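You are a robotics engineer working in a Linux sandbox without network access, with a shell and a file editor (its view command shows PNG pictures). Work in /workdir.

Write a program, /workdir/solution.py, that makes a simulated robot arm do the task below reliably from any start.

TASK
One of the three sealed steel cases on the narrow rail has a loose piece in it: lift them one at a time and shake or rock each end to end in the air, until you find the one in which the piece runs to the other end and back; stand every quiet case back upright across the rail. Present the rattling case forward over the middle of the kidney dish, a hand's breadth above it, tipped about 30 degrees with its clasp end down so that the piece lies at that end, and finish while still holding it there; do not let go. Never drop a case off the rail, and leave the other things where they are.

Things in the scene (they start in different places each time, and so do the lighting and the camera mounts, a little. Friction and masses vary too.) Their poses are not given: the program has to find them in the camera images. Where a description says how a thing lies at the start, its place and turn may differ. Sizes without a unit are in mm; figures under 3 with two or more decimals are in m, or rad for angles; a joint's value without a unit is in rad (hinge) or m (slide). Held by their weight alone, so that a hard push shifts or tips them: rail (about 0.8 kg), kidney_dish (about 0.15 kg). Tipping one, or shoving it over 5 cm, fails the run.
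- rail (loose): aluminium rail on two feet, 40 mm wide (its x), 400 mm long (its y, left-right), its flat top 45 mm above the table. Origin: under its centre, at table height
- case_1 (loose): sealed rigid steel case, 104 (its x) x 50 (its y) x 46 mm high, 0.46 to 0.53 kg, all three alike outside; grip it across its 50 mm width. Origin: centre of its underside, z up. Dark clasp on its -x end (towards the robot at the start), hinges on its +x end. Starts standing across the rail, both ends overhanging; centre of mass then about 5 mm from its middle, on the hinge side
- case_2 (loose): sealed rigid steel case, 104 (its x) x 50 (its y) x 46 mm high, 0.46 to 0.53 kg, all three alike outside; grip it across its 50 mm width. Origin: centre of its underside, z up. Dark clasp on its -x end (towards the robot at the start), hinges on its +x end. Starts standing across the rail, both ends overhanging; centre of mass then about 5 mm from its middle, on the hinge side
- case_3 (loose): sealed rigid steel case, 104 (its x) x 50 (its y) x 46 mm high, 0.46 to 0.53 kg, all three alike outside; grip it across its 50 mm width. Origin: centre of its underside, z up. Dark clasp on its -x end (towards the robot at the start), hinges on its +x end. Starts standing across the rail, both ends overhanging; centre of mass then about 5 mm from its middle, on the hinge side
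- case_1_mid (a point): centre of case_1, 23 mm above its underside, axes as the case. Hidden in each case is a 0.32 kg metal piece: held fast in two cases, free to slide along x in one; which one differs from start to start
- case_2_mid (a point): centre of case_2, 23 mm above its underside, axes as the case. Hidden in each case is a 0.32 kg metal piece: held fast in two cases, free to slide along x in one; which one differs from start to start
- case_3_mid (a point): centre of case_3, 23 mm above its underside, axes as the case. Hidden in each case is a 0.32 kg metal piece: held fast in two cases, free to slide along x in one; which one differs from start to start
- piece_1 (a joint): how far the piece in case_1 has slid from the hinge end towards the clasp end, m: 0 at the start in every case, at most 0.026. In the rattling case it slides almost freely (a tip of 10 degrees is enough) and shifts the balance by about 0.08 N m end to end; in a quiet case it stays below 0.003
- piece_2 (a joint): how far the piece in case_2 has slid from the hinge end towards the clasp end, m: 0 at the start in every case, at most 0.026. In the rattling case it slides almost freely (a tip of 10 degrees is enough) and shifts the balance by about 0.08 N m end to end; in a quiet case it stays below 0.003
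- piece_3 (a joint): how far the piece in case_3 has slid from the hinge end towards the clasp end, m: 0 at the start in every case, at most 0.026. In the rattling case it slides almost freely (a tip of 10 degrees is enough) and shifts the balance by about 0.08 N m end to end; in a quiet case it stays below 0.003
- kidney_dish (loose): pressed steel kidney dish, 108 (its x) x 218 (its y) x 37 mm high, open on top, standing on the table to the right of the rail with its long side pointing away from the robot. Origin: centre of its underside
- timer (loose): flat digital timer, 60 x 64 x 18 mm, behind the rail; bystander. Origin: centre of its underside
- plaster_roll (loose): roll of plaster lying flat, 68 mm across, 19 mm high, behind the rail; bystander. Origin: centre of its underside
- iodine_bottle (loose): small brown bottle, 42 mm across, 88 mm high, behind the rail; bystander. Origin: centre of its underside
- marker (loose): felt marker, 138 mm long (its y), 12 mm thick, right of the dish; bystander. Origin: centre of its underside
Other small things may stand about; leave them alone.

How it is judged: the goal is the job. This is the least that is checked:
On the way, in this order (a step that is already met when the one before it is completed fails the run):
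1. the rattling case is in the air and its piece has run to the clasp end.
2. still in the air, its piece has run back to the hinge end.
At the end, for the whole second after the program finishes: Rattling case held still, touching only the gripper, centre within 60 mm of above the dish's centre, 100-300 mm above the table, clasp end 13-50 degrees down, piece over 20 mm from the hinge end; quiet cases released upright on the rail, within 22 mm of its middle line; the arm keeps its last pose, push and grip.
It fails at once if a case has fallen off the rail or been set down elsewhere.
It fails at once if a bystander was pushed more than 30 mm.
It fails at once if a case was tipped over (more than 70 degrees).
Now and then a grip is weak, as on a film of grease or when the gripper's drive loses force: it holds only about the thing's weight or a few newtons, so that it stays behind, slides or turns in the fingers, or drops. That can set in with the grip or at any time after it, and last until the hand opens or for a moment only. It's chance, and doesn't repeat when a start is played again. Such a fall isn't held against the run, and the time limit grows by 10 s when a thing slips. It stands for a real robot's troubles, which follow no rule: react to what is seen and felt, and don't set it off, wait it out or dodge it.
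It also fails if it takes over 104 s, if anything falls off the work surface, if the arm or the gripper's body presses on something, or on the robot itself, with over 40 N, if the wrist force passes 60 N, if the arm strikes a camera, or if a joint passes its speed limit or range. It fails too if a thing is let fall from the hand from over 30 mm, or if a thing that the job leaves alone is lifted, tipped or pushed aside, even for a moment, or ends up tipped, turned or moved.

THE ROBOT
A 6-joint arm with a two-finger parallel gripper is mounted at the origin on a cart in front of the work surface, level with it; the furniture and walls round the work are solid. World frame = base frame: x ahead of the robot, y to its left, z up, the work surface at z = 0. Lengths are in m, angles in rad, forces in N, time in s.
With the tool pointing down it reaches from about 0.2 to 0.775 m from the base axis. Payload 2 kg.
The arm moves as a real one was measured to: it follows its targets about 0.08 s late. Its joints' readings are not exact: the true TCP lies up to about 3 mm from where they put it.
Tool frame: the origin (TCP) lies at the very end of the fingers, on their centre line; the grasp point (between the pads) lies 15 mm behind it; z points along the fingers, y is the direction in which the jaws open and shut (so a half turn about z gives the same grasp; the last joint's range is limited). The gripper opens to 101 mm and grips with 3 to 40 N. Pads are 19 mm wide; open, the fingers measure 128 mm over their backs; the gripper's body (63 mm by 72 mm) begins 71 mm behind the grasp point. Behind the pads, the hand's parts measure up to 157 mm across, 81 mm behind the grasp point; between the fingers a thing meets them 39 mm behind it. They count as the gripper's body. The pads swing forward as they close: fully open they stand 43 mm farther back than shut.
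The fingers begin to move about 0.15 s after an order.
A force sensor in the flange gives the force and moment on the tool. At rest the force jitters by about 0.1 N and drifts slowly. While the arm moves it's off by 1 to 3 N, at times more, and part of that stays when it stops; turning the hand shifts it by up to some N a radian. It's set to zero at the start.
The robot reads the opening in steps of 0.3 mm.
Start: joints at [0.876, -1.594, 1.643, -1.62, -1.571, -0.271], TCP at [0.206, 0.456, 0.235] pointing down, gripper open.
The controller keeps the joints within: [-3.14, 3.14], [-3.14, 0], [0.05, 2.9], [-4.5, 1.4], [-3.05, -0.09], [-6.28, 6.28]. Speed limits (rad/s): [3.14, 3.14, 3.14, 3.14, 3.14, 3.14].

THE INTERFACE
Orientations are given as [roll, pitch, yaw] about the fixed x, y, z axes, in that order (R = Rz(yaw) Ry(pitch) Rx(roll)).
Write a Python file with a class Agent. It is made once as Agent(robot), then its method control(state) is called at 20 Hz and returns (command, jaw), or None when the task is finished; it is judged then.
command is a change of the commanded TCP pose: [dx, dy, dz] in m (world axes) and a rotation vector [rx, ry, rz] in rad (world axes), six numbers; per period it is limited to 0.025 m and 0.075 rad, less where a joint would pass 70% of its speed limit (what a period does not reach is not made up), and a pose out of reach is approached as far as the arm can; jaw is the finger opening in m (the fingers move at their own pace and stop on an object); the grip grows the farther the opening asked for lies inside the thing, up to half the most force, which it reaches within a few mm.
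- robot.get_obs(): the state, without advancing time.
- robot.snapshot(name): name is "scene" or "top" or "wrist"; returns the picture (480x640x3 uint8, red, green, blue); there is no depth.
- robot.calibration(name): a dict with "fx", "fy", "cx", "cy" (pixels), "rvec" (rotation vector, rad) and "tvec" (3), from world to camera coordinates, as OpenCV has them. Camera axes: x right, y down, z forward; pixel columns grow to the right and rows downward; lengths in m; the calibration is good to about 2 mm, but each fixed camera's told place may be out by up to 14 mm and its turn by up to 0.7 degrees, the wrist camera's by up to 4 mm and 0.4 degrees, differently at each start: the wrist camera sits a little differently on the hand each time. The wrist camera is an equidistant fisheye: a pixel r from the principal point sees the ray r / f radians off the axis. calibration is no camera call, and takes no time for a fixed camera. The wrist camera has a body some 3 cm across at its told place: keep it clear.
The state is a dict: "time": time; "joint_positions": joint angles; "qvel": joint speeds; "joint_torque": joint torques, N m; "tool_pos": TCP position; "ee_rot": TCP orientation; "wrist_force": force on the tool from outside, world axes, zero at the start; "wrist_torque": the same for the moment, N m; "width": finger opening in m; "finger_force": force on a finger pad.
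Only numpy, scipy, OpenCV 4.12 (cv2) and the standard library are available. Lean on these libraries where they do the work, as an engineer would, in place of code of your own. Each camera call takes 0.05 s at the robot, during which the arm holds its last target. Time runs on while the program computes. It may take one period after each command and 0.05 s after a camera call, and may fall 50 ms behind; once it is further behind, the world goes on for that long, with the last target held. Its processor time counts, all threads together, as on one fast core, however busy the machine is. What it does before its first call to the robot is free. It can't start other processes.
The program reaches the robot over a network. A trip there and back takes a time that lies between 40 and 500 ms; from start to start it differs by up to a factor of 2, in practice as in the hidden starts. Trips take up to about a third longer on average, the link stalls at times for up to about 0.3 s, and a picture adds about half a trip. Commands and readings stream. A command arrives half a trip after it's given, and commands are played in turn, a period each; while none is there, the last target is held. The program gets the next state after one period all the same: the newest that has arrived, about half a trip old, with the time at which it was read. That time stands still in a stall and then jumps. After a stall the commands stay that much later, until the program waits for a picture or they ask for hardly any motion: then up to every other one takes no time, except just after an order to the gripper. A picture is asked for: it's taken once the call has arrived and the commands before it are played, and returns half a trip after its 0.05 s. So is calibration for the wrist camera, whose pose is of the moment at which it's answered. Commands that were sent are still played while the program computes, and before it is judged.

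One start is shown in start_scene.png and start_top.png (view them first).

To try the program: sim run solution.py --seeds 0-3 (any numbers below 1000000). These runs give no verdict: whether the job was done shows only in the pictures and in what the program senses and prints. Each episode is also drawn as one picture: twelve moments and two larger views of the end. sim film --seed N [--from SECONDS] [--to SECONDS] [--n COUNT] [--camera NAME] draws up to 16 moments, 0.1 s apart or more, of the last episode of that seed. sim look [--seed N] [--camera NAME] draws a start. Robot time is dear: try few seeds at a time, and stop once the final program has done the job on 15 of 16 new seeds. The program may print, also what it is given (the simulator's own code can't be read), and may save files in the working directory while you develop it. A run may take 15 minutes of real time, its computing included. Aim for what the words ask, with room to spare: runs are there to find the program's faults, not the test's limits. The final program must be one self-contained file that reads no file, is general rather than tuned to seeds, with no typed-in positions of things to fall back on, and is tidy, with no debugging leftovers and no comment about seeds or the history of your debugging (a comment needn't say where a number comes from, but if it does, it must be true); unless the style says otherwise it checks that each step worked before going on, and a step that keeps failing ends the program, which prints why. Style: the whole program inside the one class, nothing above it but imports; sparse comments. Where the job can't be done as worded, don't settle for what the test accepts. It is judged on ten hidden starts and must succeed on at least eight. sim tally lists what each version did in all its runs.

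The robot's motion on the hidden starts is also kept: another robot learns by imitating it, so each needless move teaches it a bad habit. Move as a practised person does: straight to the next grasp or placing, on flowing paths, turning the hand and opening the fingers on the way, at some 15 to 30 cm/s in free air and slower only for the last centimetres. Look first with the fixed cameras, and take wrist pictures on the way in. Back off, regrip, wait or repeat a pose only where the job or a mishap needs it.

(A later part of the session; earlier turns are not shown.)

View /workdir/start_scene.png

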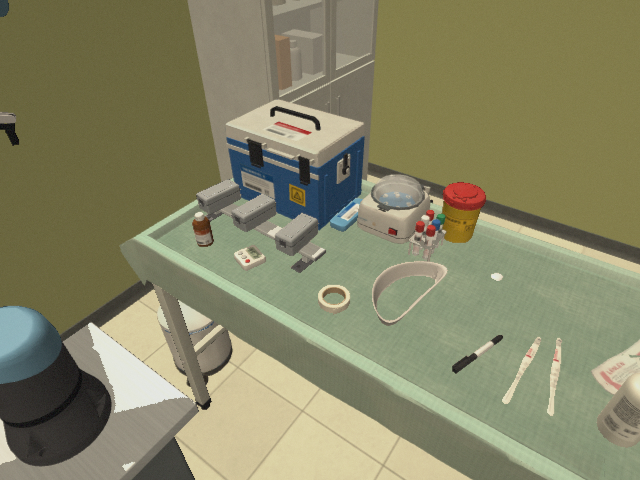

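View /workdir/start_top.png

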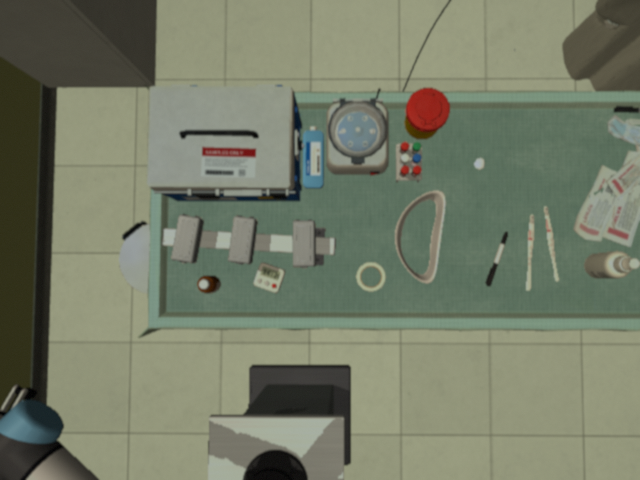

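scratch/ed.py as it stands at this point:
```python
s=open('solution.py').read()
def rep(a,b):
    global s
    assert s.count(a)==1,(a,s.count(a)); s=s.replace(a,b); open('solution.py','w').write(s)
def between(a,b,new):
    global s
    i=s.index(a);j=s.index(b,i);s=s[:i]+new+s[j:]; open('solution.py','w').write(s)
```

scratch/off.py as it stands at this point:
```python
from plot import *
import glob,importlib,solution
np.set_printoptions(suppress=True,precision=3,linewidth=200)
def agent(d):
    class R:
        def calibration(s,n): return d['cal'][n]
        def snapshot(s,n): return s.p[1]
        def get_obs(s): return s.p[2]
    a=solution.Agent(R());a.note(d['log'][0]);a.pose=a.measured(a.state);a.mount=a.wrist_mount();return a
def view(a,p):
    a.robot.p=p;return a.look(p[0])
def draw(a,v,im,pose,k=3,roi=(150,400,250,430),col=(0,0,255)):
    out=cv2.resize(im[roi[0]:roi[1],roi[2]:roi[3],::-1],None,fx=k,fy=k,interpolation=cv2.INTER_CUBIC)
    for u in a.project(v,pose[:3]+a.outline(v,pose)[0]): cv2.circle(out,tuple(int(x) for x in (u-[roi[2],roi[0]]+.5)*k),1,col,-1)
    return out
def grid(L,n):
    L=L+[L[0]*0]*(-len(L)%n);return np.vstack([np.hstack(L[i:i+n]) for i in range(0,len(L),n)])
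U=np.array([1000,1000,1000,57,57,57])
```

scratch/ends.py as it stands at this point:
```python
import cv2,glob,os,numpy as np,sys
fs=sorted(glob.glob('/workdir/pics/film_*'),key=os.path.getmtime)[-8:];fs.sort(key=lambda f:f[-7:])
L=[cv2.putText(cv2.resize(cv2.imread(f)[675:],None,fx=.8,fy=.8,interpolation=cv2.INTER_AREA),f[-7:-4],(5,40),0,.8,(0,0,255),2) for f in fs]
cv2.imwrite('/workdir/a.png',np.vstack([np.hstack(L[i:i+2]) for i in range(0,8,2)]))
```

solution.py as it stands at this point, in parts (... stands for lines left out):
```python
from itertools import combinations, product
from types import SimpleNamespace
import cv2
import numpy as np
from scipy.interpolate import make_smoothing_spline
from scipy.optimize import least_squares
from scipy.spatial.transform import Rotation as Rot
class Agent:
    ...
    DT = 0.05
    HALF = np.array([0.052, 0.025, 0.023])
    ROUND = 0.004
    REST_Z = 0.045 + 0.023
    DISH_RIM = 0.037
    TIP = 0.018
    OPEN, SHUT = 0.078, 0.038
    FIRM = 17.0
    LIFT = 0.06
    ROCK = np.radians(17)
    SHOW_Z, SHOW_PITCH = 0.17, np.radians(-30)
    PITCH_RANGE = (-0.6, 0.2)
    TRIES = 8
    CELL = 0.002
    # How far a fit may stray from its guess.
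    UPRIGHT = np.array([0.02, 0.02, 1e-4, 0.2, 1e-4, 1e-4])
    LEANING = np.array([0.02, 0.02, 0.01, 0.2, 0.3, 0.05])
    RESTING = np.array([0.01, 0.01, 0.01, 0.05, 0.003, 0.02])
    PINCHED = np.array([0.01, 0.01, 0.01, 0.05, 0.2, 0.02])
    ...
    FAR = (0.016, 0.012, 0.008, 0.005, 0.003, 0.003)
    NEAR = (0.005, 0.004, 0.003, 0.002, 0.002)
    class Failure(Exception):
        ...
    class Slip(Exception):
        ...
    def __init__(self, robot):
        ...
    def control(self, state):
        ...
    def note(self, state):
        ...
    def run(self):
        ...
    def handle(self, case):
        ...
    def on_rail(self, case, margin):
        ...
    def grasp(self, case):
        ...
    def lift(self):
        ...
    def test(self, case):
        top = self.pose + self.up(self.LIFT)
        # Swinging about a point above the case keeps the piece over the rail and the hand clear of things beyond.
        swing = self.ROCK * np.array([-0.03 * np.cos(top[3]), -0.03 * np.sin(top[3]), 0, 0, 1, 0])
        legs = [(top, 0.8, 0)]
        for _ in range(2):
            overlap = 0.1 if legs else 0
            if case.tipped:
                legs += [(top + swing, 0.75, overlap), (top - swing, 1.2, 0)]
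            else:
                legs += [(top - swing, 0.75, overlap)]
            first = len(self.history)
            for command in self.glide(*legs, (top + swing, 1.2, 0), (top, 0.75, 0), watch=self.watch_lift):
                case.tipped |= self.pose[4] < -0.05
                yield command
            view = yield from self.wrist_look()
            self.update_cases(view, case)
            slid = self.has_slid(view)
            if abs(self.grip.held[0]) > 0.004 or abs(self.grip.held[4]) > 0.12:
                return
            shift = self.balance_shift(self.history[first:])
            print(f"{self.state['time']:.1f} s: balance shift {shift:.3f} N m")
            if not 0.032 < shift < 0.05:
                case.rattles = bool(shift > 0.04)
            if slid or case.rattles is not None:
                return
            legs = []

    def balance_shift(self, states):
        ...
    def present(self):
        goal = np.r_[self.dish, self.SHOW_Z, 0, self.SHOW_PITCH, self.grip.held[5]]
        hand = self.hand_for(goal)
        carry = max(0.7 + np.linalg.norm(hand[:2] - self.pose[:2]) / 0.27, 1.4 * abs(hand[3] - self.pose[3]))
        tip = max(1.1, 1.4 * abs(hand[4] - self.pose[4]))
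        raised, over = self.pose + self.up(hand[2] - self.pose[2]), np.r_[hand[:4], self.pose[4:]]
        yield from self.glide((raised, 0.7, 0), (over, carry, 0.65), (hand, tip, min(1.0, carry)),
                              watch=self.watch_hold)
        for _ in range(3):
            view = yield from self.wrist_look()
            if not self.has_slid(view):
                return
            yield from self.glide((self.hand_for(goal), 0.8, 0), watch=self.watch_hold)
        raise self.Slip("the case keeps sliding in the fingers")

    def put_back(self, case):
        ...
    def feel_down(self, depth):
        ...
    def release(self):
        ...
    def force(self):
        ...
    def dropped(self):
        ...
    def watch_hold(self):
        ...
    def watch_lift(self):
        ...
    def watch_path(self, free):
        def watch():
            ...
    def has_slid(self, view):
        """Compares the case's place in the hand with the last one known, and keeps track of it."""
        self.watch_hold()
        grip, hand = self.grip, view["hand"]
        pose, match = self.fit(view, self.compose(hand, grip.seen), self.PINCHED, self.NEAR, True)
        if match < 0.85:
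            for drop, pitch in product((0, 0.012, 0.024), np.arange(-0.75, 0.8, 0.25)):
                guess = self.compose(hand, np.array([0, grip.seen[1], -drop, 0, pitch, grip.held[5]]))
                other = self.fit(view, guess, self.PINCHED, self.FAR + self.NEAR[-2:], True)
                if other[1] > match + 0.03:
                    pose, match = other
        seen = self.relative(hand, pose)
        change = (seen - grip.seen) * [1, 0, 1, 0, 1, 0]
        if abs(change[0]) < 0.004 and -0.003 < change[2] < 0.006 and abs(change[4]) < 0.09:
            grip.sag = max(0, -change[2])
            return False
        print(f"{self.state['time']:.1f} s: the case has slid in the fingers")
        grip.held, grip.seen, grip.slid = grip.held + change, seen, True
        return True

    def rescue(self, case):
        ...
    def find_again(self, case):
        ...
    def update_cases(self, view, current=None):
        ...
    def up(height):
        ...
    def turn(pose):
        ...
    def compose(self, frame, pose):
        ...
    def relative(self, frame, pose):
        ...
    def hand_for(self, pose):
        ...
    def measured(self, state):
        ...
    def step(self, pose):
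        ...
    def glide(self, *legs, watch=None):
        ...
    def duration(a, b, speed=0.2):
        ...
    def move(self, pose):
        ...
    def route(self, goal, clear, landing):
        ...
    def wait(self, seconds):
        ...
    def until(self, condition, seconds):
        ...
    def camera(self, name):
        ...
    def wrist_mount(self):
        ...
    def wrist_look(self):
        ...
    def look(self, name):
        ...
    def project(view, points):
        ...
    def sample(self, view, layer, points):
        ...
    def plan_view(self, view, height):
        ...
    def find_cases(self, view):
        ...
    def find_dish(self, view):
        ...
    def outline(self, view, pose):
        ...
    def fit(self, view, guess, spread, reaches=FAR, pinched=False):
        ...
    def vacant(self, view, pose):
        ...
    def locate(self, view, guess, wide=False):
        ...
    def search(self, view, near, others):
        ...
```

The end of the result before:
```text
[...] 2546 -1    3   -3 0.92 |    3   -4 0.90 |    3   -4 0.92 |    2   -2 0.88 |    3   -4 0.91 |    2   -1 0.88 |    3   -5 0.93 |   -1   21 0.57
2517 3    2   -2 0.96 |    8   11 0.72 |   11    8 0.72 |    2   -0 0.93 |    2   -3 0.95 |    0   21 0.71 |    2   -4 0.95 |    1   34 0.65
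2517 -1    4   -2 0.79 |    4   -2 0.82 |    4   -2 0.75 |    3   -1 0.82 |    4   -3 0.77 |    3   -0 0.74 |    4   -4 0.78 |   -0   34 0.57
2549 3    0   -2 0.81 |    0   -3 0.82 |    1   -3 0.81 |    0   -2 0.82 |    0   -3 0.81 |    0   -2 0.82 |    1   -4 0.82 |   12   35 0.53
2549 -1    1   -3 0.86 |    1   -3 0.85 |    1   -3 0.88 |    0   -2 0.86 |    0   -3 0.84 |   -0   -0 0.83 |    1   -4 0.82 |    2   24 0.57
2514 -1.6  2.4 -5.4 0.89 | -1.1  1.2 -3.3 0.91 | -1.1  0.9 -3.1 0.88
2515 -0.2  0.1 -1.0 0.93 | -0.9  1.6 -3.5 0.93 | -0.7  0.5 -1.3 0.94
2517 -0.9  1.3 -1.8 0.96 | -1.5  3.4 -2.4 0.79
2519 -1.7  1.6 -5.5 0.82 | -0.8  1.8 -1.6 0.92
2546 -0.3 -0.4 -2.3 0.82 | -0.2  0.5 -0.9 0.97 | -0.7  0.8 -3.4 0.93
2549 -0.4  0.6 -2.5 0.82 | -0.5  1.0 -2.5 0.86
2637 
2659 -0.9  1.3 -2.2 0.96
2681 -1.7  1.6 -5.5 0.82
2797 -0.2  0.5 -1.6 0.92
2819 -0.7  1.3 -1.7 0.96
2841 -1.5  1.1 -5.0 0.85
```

```bash
cd /workdir; cp scratch/ed.py .; python3 - <<'E'
from ed import *
rep("if match < 0.85:","if match < 0.78:")
rep("-0.003 < change[2] < 0.006 and abs(change[4]) < 0.09","-0.0025 < change[2] < 0.006 and abs(change[4]) < 0.15")
rep("abs(self.grip.held[4]) > 0.12","abs(self.grip.held[4]) > 0.15")
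E
rm -rf ed.py __pycache__; mkdir -p data
t(){ (cat solution.py scratch/devtail.py; sed "s/%s/$2/" scratch/tam.py) > dev_$1.py; sim run dev_$1.py --seeds $1 | cut -c1-330; }
t 22 "('test',40,1,0.0515)"; t 137 "('present',40,1,0.0507)"; rm dev_*; mv data/* scratch/data; rmdir data; python3 - <<'E'
import cv2,glob,os,numpy as np
fs=sorted(glob.glob('/workdir/pics/film_*'),key=os.path.getmtime)[-2:]
cv2.imwrite('/workdir/scratch/a.png',np.vstack([cv2.imread(f)[675:] for f in fs]))
E
```

View /workdir/scratch/a.png

```text
seed 22: ran (37.31 s, 0.12 s of it while the program computed)
  peaks (forces smoothed over 0.04 s; joint_speed as a share of its limit): {'wrist_N': 10.87, 'joint_speed': 0.6}
  printed:
    data/r_3321.pkl
    7.5 s: the grip has gone weak
    8.9 s: the case has slid in the fingers
    18.3 s: balance shift -0.000 N m
    25.6 s: balance shift -0.015 N m
    32.7 s: balance shift 0.056 N m
    34.8 s: the case has slid in the fingers
seed 22 drawn, picture: /workdir/pics/film_103_22.png
1 run
seed 137: ran (15.9 s, 0.12 s of it while the program computed)
  peaks (forces smoothed over 0.04 s; joint_speed as a share of its limit): {'wrist_N': 7.67, 'joint_speed': 0.64}
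  printed:
    data/r_3347.pkl
    8.9 s: balance shift 0.086 N m
    12.0 s: the case has slid in the fingers
    13.2 s: the case has slid in the fingers
seed 137 drawn, picture: /workdir/pics/film_104_137.png
1 run
```

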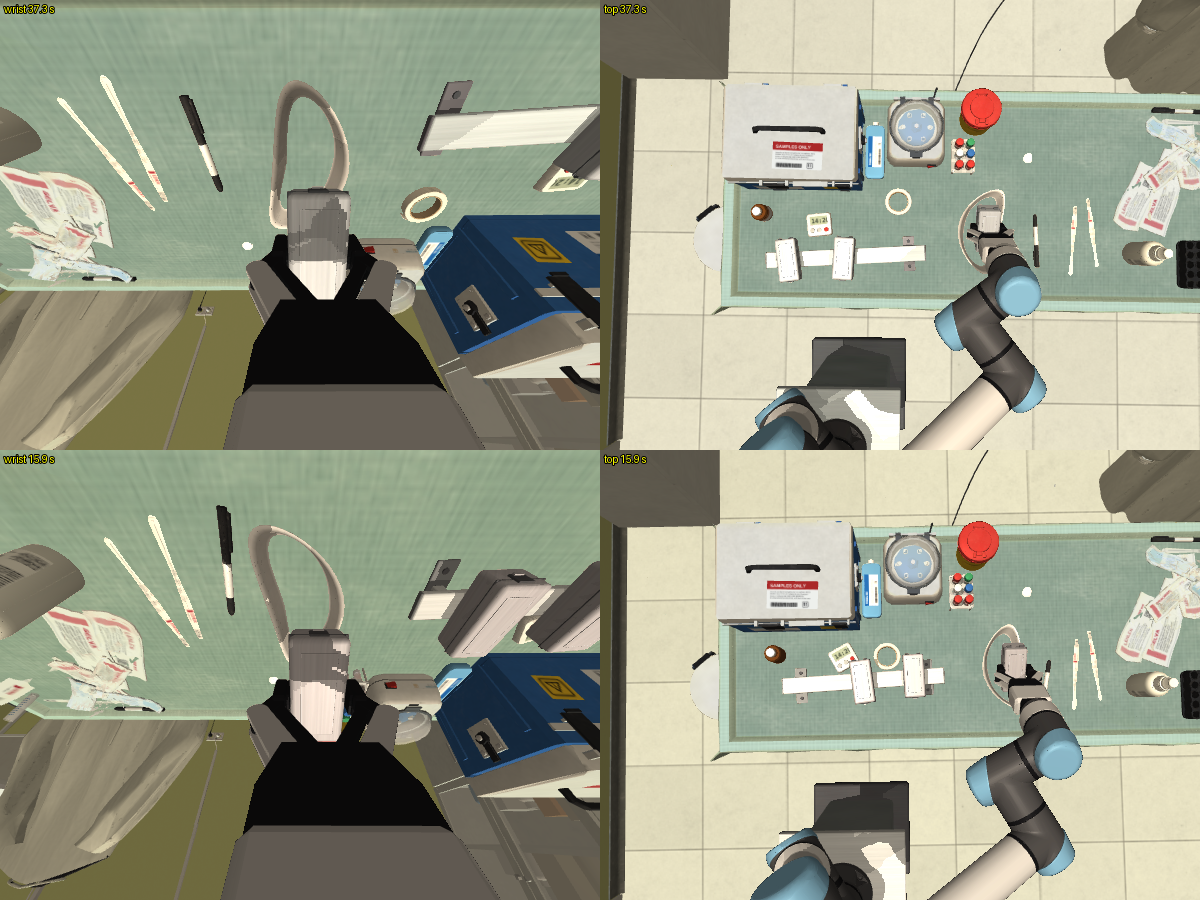

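```bash
cd /workdir/scratch; cat > t11.py <<'E'
import sys;sys.path.insert(0,'..')
from off import *
L=[]
for f,n in (('data/r_3321.pkl',4),('data/r_3347.pkl',5)):
    d=load(f);a=agent(d);view(a,d['pics'][1])
    for p in d['pics'][-n:]:
        tag=d['log'][p[3]-1]['tag'];v=view(a,p);h=v['hand']
        if 'grasp' in tag: pose,m=a.fit(v,h,a.RESTING,a.NEAR,True);seen=a.relative(h,pose)
        else: pose,m=a.fit(v,a.compose(h,seen),a.PINCHED,a.NEAR,True)
        print(f,tag[7:14],(a.relative(h,pose)*U).round(1),round(m,2),round(p[2]['finger_force'],1),round(h[4],2));L.append(draw(a,v,p[1],pose,k=2))
    L+=[L[0]*0]*(-len(L)%5)
cv2.imwrite('a.png',grid(L,5))
d=load('data/r_3321.pkl');m=(d['t']>29)&(d['t']<33);cv2.imwrite('b.png',panel(d['t'][m],[np.clip(d['T'][m,1]+3.3*np.sin(d['e'][m,1]),-.25,.25),d['e'][m,1]*.6],'',W=1000,H=300))
E
python3 t11.py
```

View /workdir/scratch/a.png

View /workdir/scratch/b.png

```text
data/r_3321.pkl grasp/w [ 0.5  1.4 -1.3 -0.4  0.  -0.1] 0.84 0.0 0.0
data/r_3321.pkl test/wr [ 0.2  1.4 -2.5  0.  -8.4  0.1] 0.83 22.7 0.0
data/r_3321.pkl present [-0.2  0.8 -1.2  0.1 -9.4 -1.1] 0.88 22.8 -0.52
data/r_3321.pkl present [-0.1  1.1 -2.5  0.2 -8.8 -0.8] 0.89 22.8 -0.36
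data/r_3347.pkl grasp/w [ 0.8 -0.2 -0.5 -0.3 -0.   0. ] 0.69 1.3 -0.0
data/r_3347.pkl test/wr [ 0.4  2.2 -0.  -0.7 -2.4 -0.1] 0.81 23.1 0.0
data/r_3347.pkl present [ -1.    1.5 -12.3  -0.6  -6.2  -0.7] 0.79 31.0 -0.52
data/r_3347.pkl present [ -0.7   2.  -12.9  -0.   -6.4  -0.3] 0.9 31.0 -0.41
data/r_3347.pkl present [ -0.8   1.8 -13.2  -0.3  -6.2  -0.6] 0.76 31.0 -0.47
```

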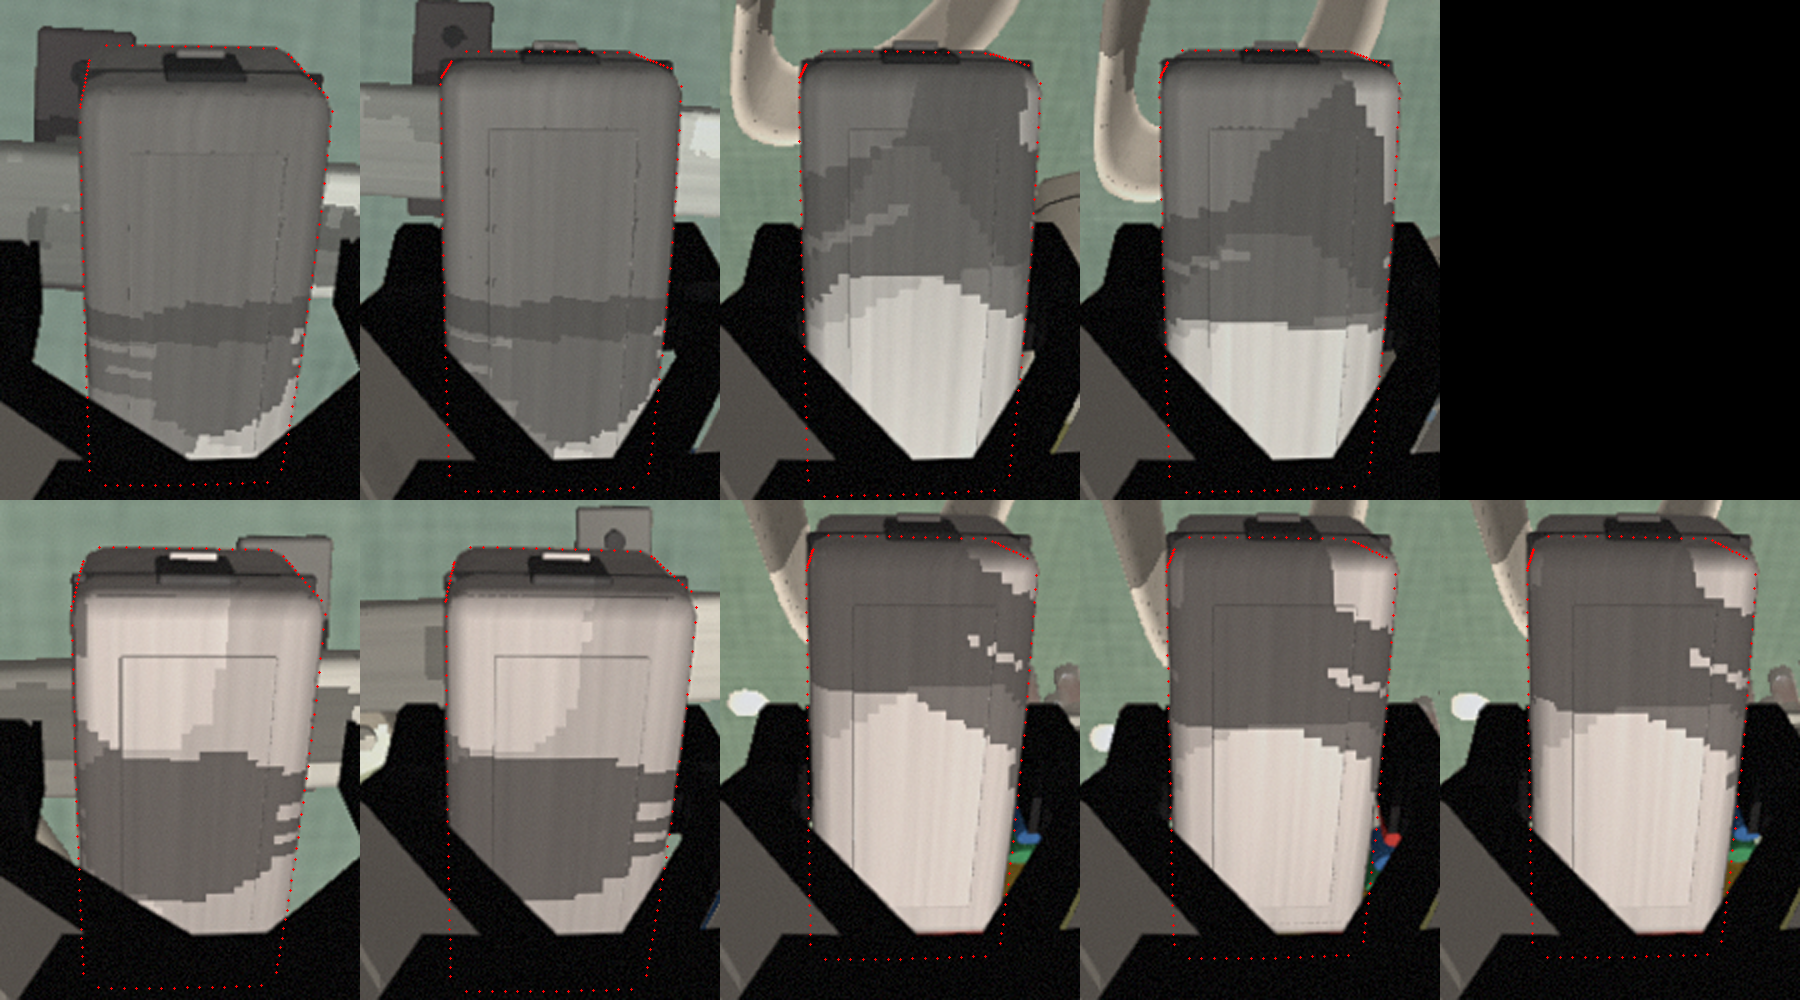

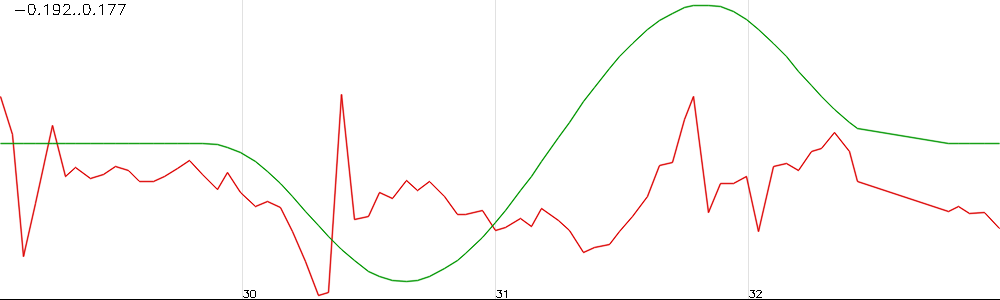

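```bash
cd /workdir; cp scratch/ed.py .; python3 - <<'E'
from ed import *
rep("np.radians(17)","np.radians(20)")
rep("[-0.03 * np.cos(top[3]), -0.03 * np.sin(top[3]), 0, 0, 1, 0]","[-0.035 * np.cos(top[3]), -0.035 * np.sin(top[3]), 0, 0, 1, 0]")
rep("[(top + swing, 0.75, overlap), (top - swing, 1.2, 0)]","[(top + swing, 0.8, overlap), (top - swing, 1.3, 0)]")
rep("[(top - swing, 0.75, overlap)]","[(top - swing, 0.8, overlap)]")
rep("(top + swing, 1.2, 0), (top, 0.75, 0)","(top + swing, 1.3, 0), (top, 0.8, 0)")
rep('''            yield from self.glide((self.hand_for(goal), 0.8, 0), watch=self.watch_hold)
''','''            hand = self.hand_for(goal)
            if np.linalg.norm(hand[:3] - self.pose[:3]) > 0.02 or abs(hand[4] - self.pose[4]) > 0.1:
                yield from self.glide((hand, self.duration(self.pose, hand, 0.1), 0), watch=self.watch_hold)
''')
E
rm -rf ed.py __pycache__; sed -i 's#/workdir/a.png#/workdir/scratch/a.png#' scratch/ends.py
sim run solution.py --seeds 600-607 | grep -v -e printed: -e drawn | cut -c1-200 | sed 's/(forces.*limit)//'; python3 scratch/ends.py
```

View /workdir/scratch/a.png

```text
seed 600: ran (27.06 s, 0.34 s of it while the program computed)
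  peaks : {'wrist_N': 6.65, 'joint_speed': 0.61}
    9.0 s: balance shift 0.009 N m
    16.2 s: balance shift 0.014 N m
    23.6 s: balance shift 0.085 N m
seed 601: ran (27.46 s, 0.15 s of it while the program computed)
  peaks : {'wrist_N': 7.07, 'joint_speed': 0.63}
    9.0 s: balance shift 0.002 N m
    16.3 s: balance shift 0.018 N m
    24.0 s: balance shift 0.112 N m
seed 602: ran (27.51 s, 0.12 s of it while the program computed)
  peaks : {'wrist_N': 7.16, 'joint_speed': 0.63}
    8.8 s: balance shift -0.010 N m
    16.5 s: balance shift -0.007 N m
    23.9 s: balance shift 0.080 N m
seed 603: ran (13.74 s, 0.19 s of it while the program computed)
  peaks : {'wrist_N': 6.87, 'joint_speed': 0.56}
    9.1 s: balance shift 0.091 N m
seed 604: ran (27.4 s, 0.19 s of it while the program computed)
  peaks : {'wrist_N': 14.17, 'joint_speed': 0.65}
    8.9 s: balance shift 0.009 N m
    16.3 s: balance shift 0.015 N m
    23.9 s: balance shift 0.091 N m
seed 605: ran (37.15 s, 0.24 s of it while the program computed)
  peaks : {'wrist_N': 16.7, 'joint_speed': 0.62}
    8.8 s: the case has slid in the fingers
    18.5 s: balance shift 0.013 N m
    25.9 s: balance shift 0.010 N m
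    33.3 s: balance shift 0.102 N m
seed 606: ran (13.46 s, 0.11 s of it while the program computed)
  peaks : {'wrist_N': 6.74, 'joint_speed': 0.59}
    8.8 s: balance shift 0.088 N m
seed 607: ran (20.99 s, 0.14 s of it while the program computed)
  peaks : {'wrist_N': 6.87, 'joint_speed': 0.56}
    9.3 s: balance shift 0.008 N m
    16.8 s: balance shift 0.086 N m
8 run
```

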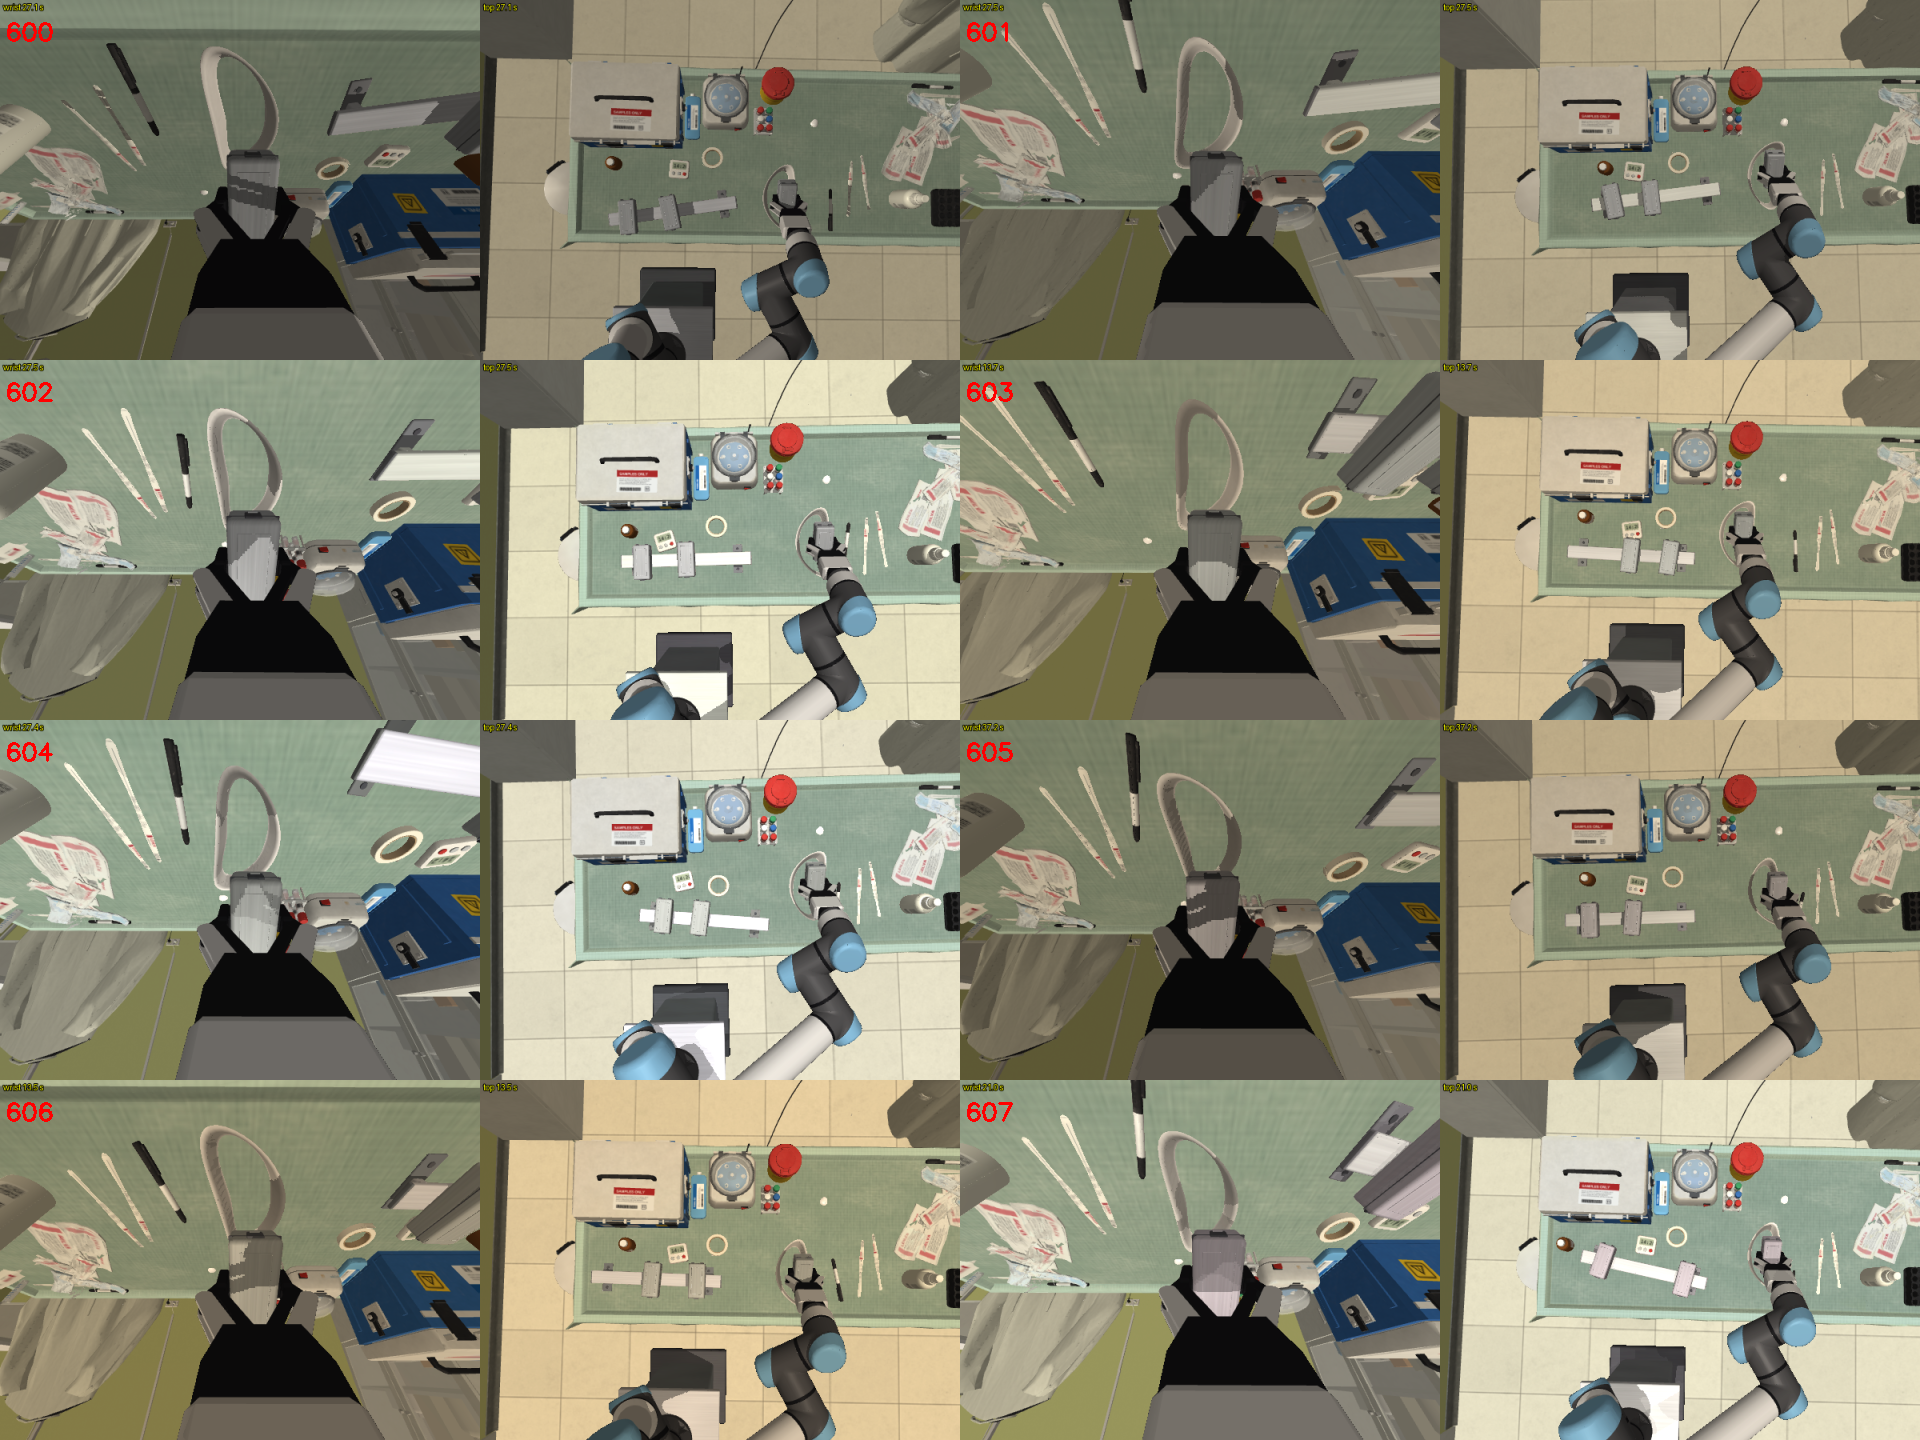

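```bash
cd /workdir; sim film --seed 605 --from 4.6 --to 12.1 --n 16 --camera wrist; sim film --seed 604 --from 4.6 --to 19 --n 16 --camera wrist; sim run solution.py --seeds 139 | grep -v -e printed: -e drawn| sed 's/(forces.*limit)//'; sleep 1; sim run solution.py --seeds 608-615 | grep -v -e printed: -e drawn | cut -c1-200 | sed 's/(forces.*limit)//'; python3 scratch/ends.py; sim tally | tail -1; python3 -c "
import cv2,glob,numpy as np
cv2.imwrite('scratch/b.png',np.vstack([cv2.imread(glob.glob('pics/part_*_%d.png'%s)[0]) for s in (605,604)]))"
```

View /workdir/scratch/a.png

View /workdir/scratch/b.png

```text
picture: /workdir/pics/part_3_605.png
picture: /workdir/pics/part_4_604.png
seed 139: ran (20.46 s, 0.12 s of it while the program computed)
  peaks : {'wrist_N': 7.32, 'joint_speed': 0.57}
    8.9 s: balance shift -0.002 N m
    16.4 s: balance shift 0.101 N m
1 run
seed 608: ran (26.98 s, 0.14 s of it while the program computed)
  peaks : {'wrist_N': 6.92, 'joint_speed': 0.6}
    8.8 s: balance shift -0.034 N m
    16.0 s: balance shift -0.031 N m
    23.5 s: balance shift 0.051 N m
seed 609: ran (13.21 s, 0.14 s of it while the program computed)
  peaks : {'wrist_N': 7.16, 'joint_speed': 0.55}
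    8.7 s: balance shift 0.085 N m
seed 610: ran (27.48 s, 0.13 s of it while the program computed)
  peaks : {'wrist_N': 6.96, 'joint_speed': 0.58}
    9.0 s: balance shift -0.005 N m
    16.5 s: balance shift -0.017 N m
    23.8 s: balance shift 0.060 N m
seed 611: ran (28.23 s, 0.13 s of it while the program computed)
  peaks : {'wrist_N': 7.19, 'joint_speed': 0.54}
    9.2 s: balance shift -0.006 N m
    16.8 s: balance shift 0.005 N m
    24.4 s: balance shift 0.082 N m
seed 612: ran (19.81 s, 0.12 s of it while the program computed)
  peaks : {'wrist_N': 7.09, 'joint_speed': 0.55}
    8.5 s: balance shift -0.002 N m
    15.8 s: balance shift 0.097 N m
seed 613: ran (13.73 s, 0.17 s of it while the program computed)
  peaks : {'wrist_N': 6.93, 'joint_speed': 0.58}
    9.0 s: balance shift 0.103 N m
seed 614: ran (26.25 s, 0.12 s of it while the program computed)
  peaks : {'wrist_N': 11.8, 'joint_speed': 0.61}
    8.6 s: the case has slid in the fingers
    8.6 s: balance shift -0.002 N m
    15.6 s: the grip has gone weak
    22.3 s: balance shift 0.077 N m
seed 615: ran (13.88 s, 0.13 s of it while the program computed)
  peaks : {'wrist_N': 6.91, 'joint_speed': 0.59}
    9.2 s: balance shift 0.064 N m
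8 run
version 21, solution.py as it stands: 17 runs, on seeds 139,600-615; peak wrist force 17 N, highest fall 14 mm, largest shift of a thing to be left alone 563 mm
```

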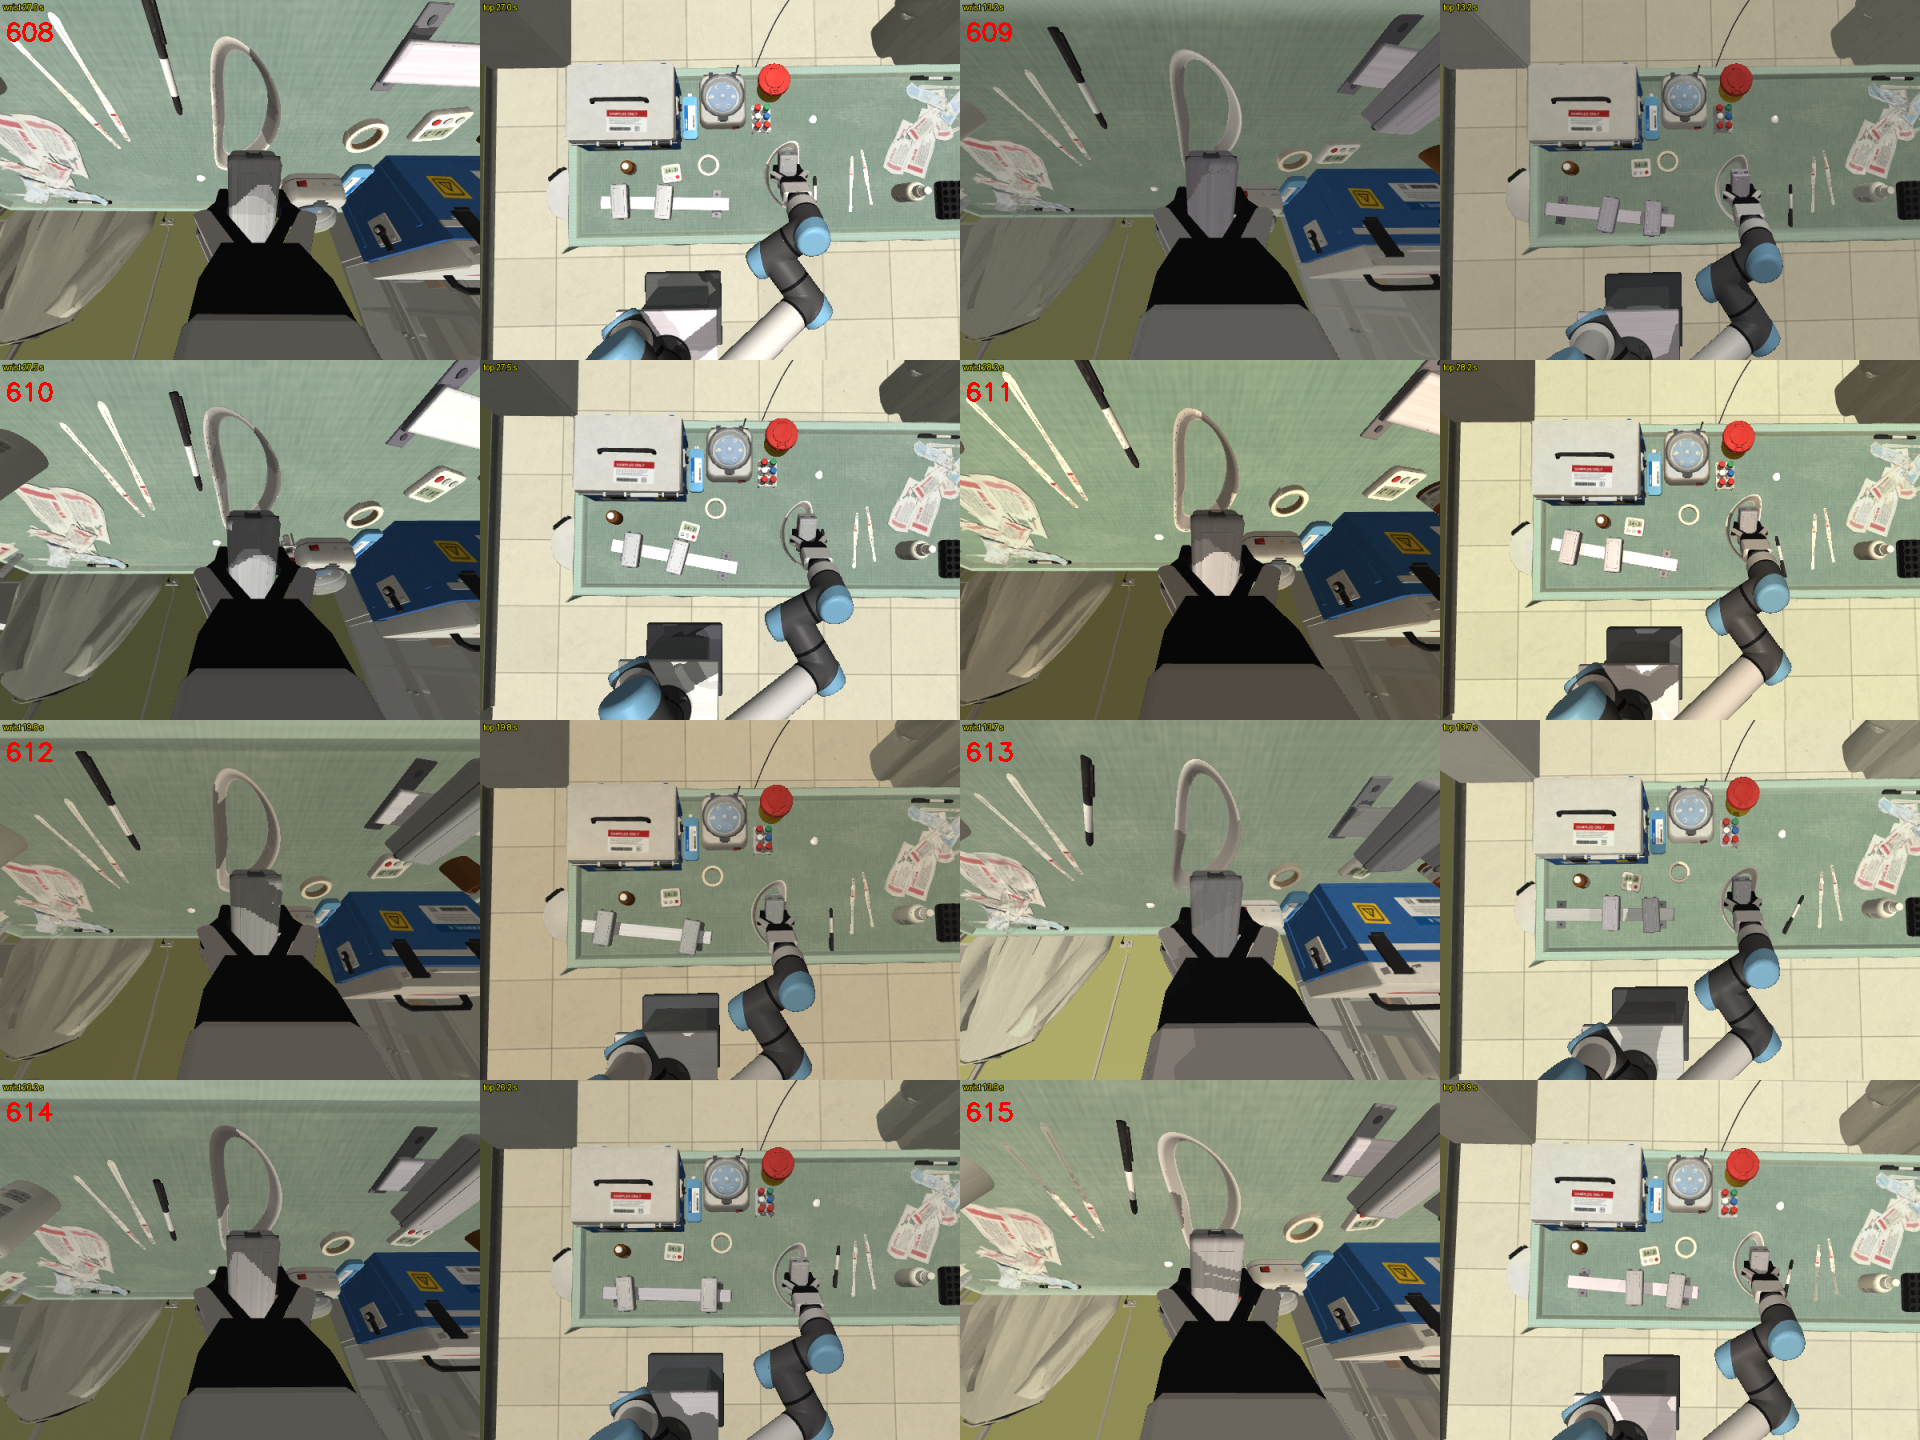

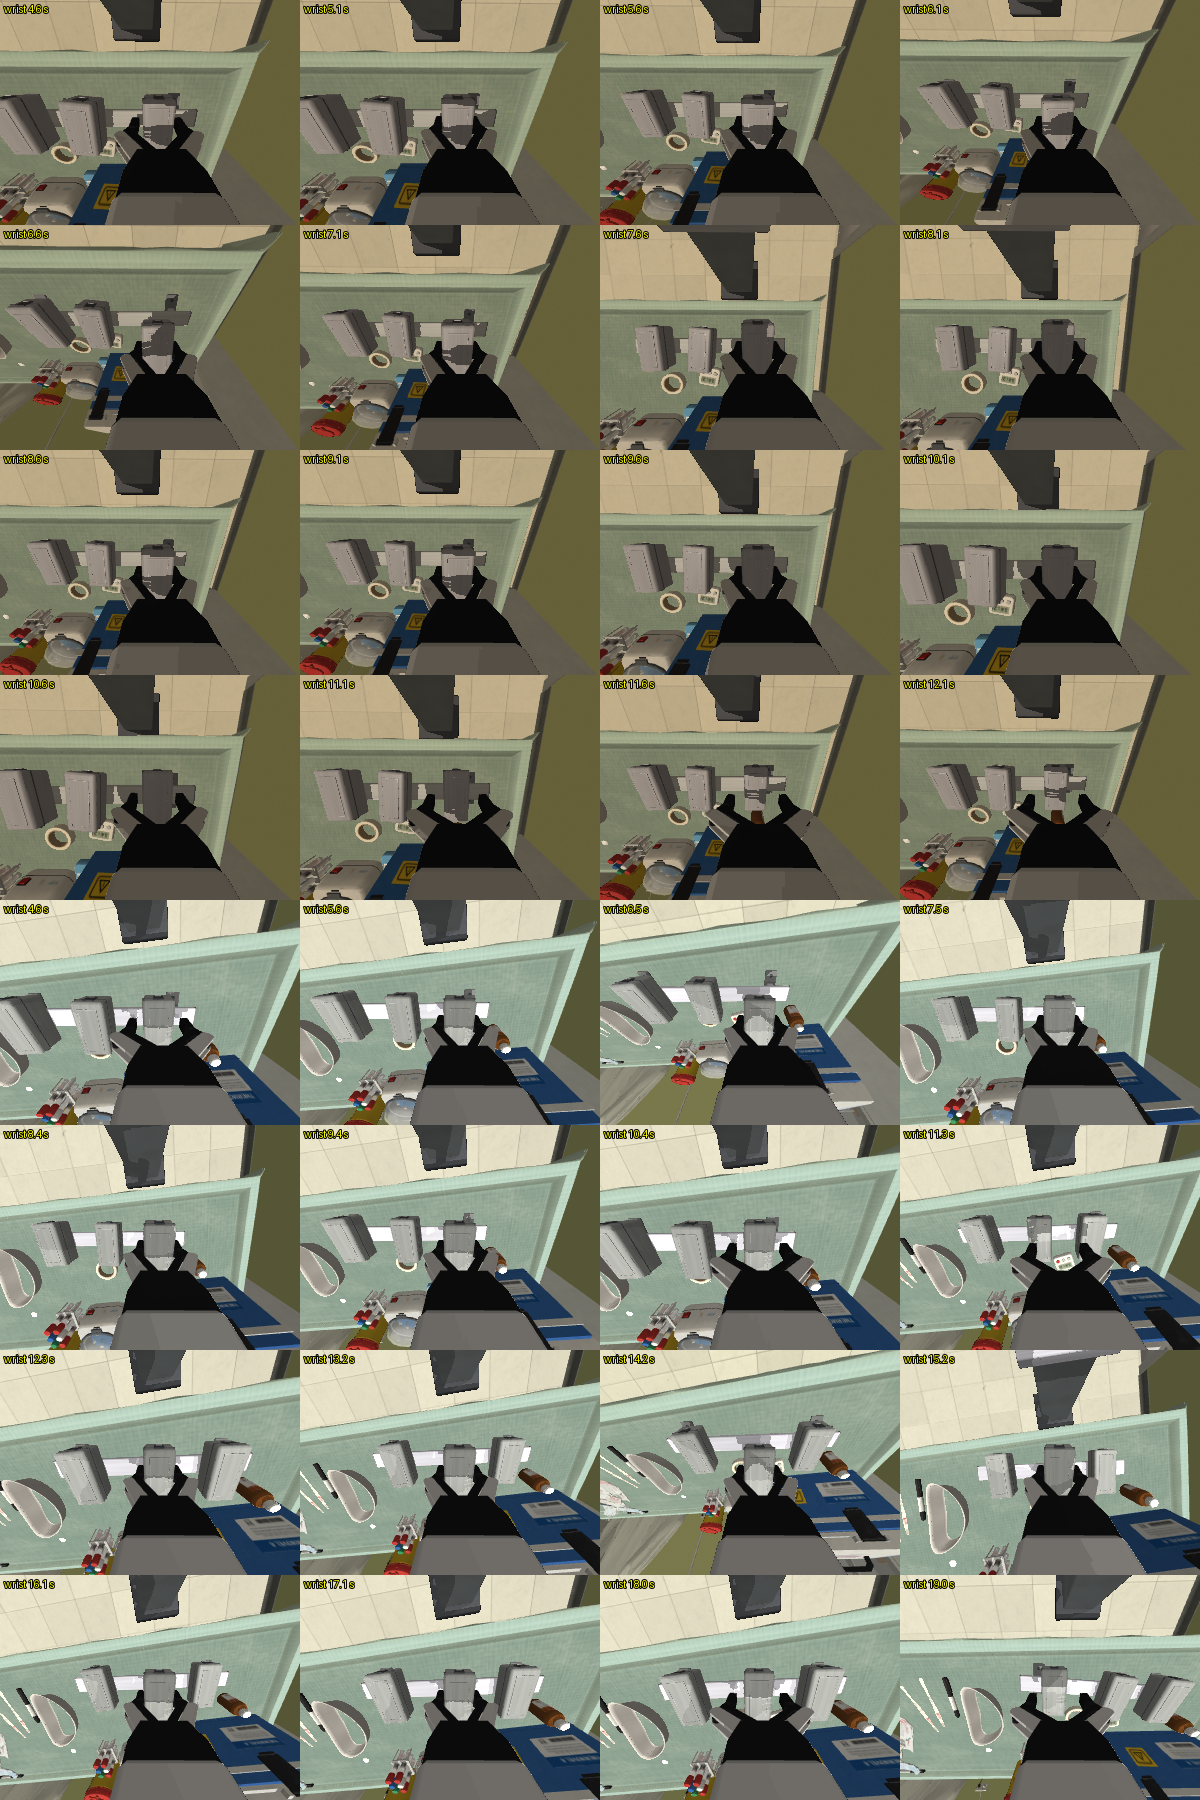

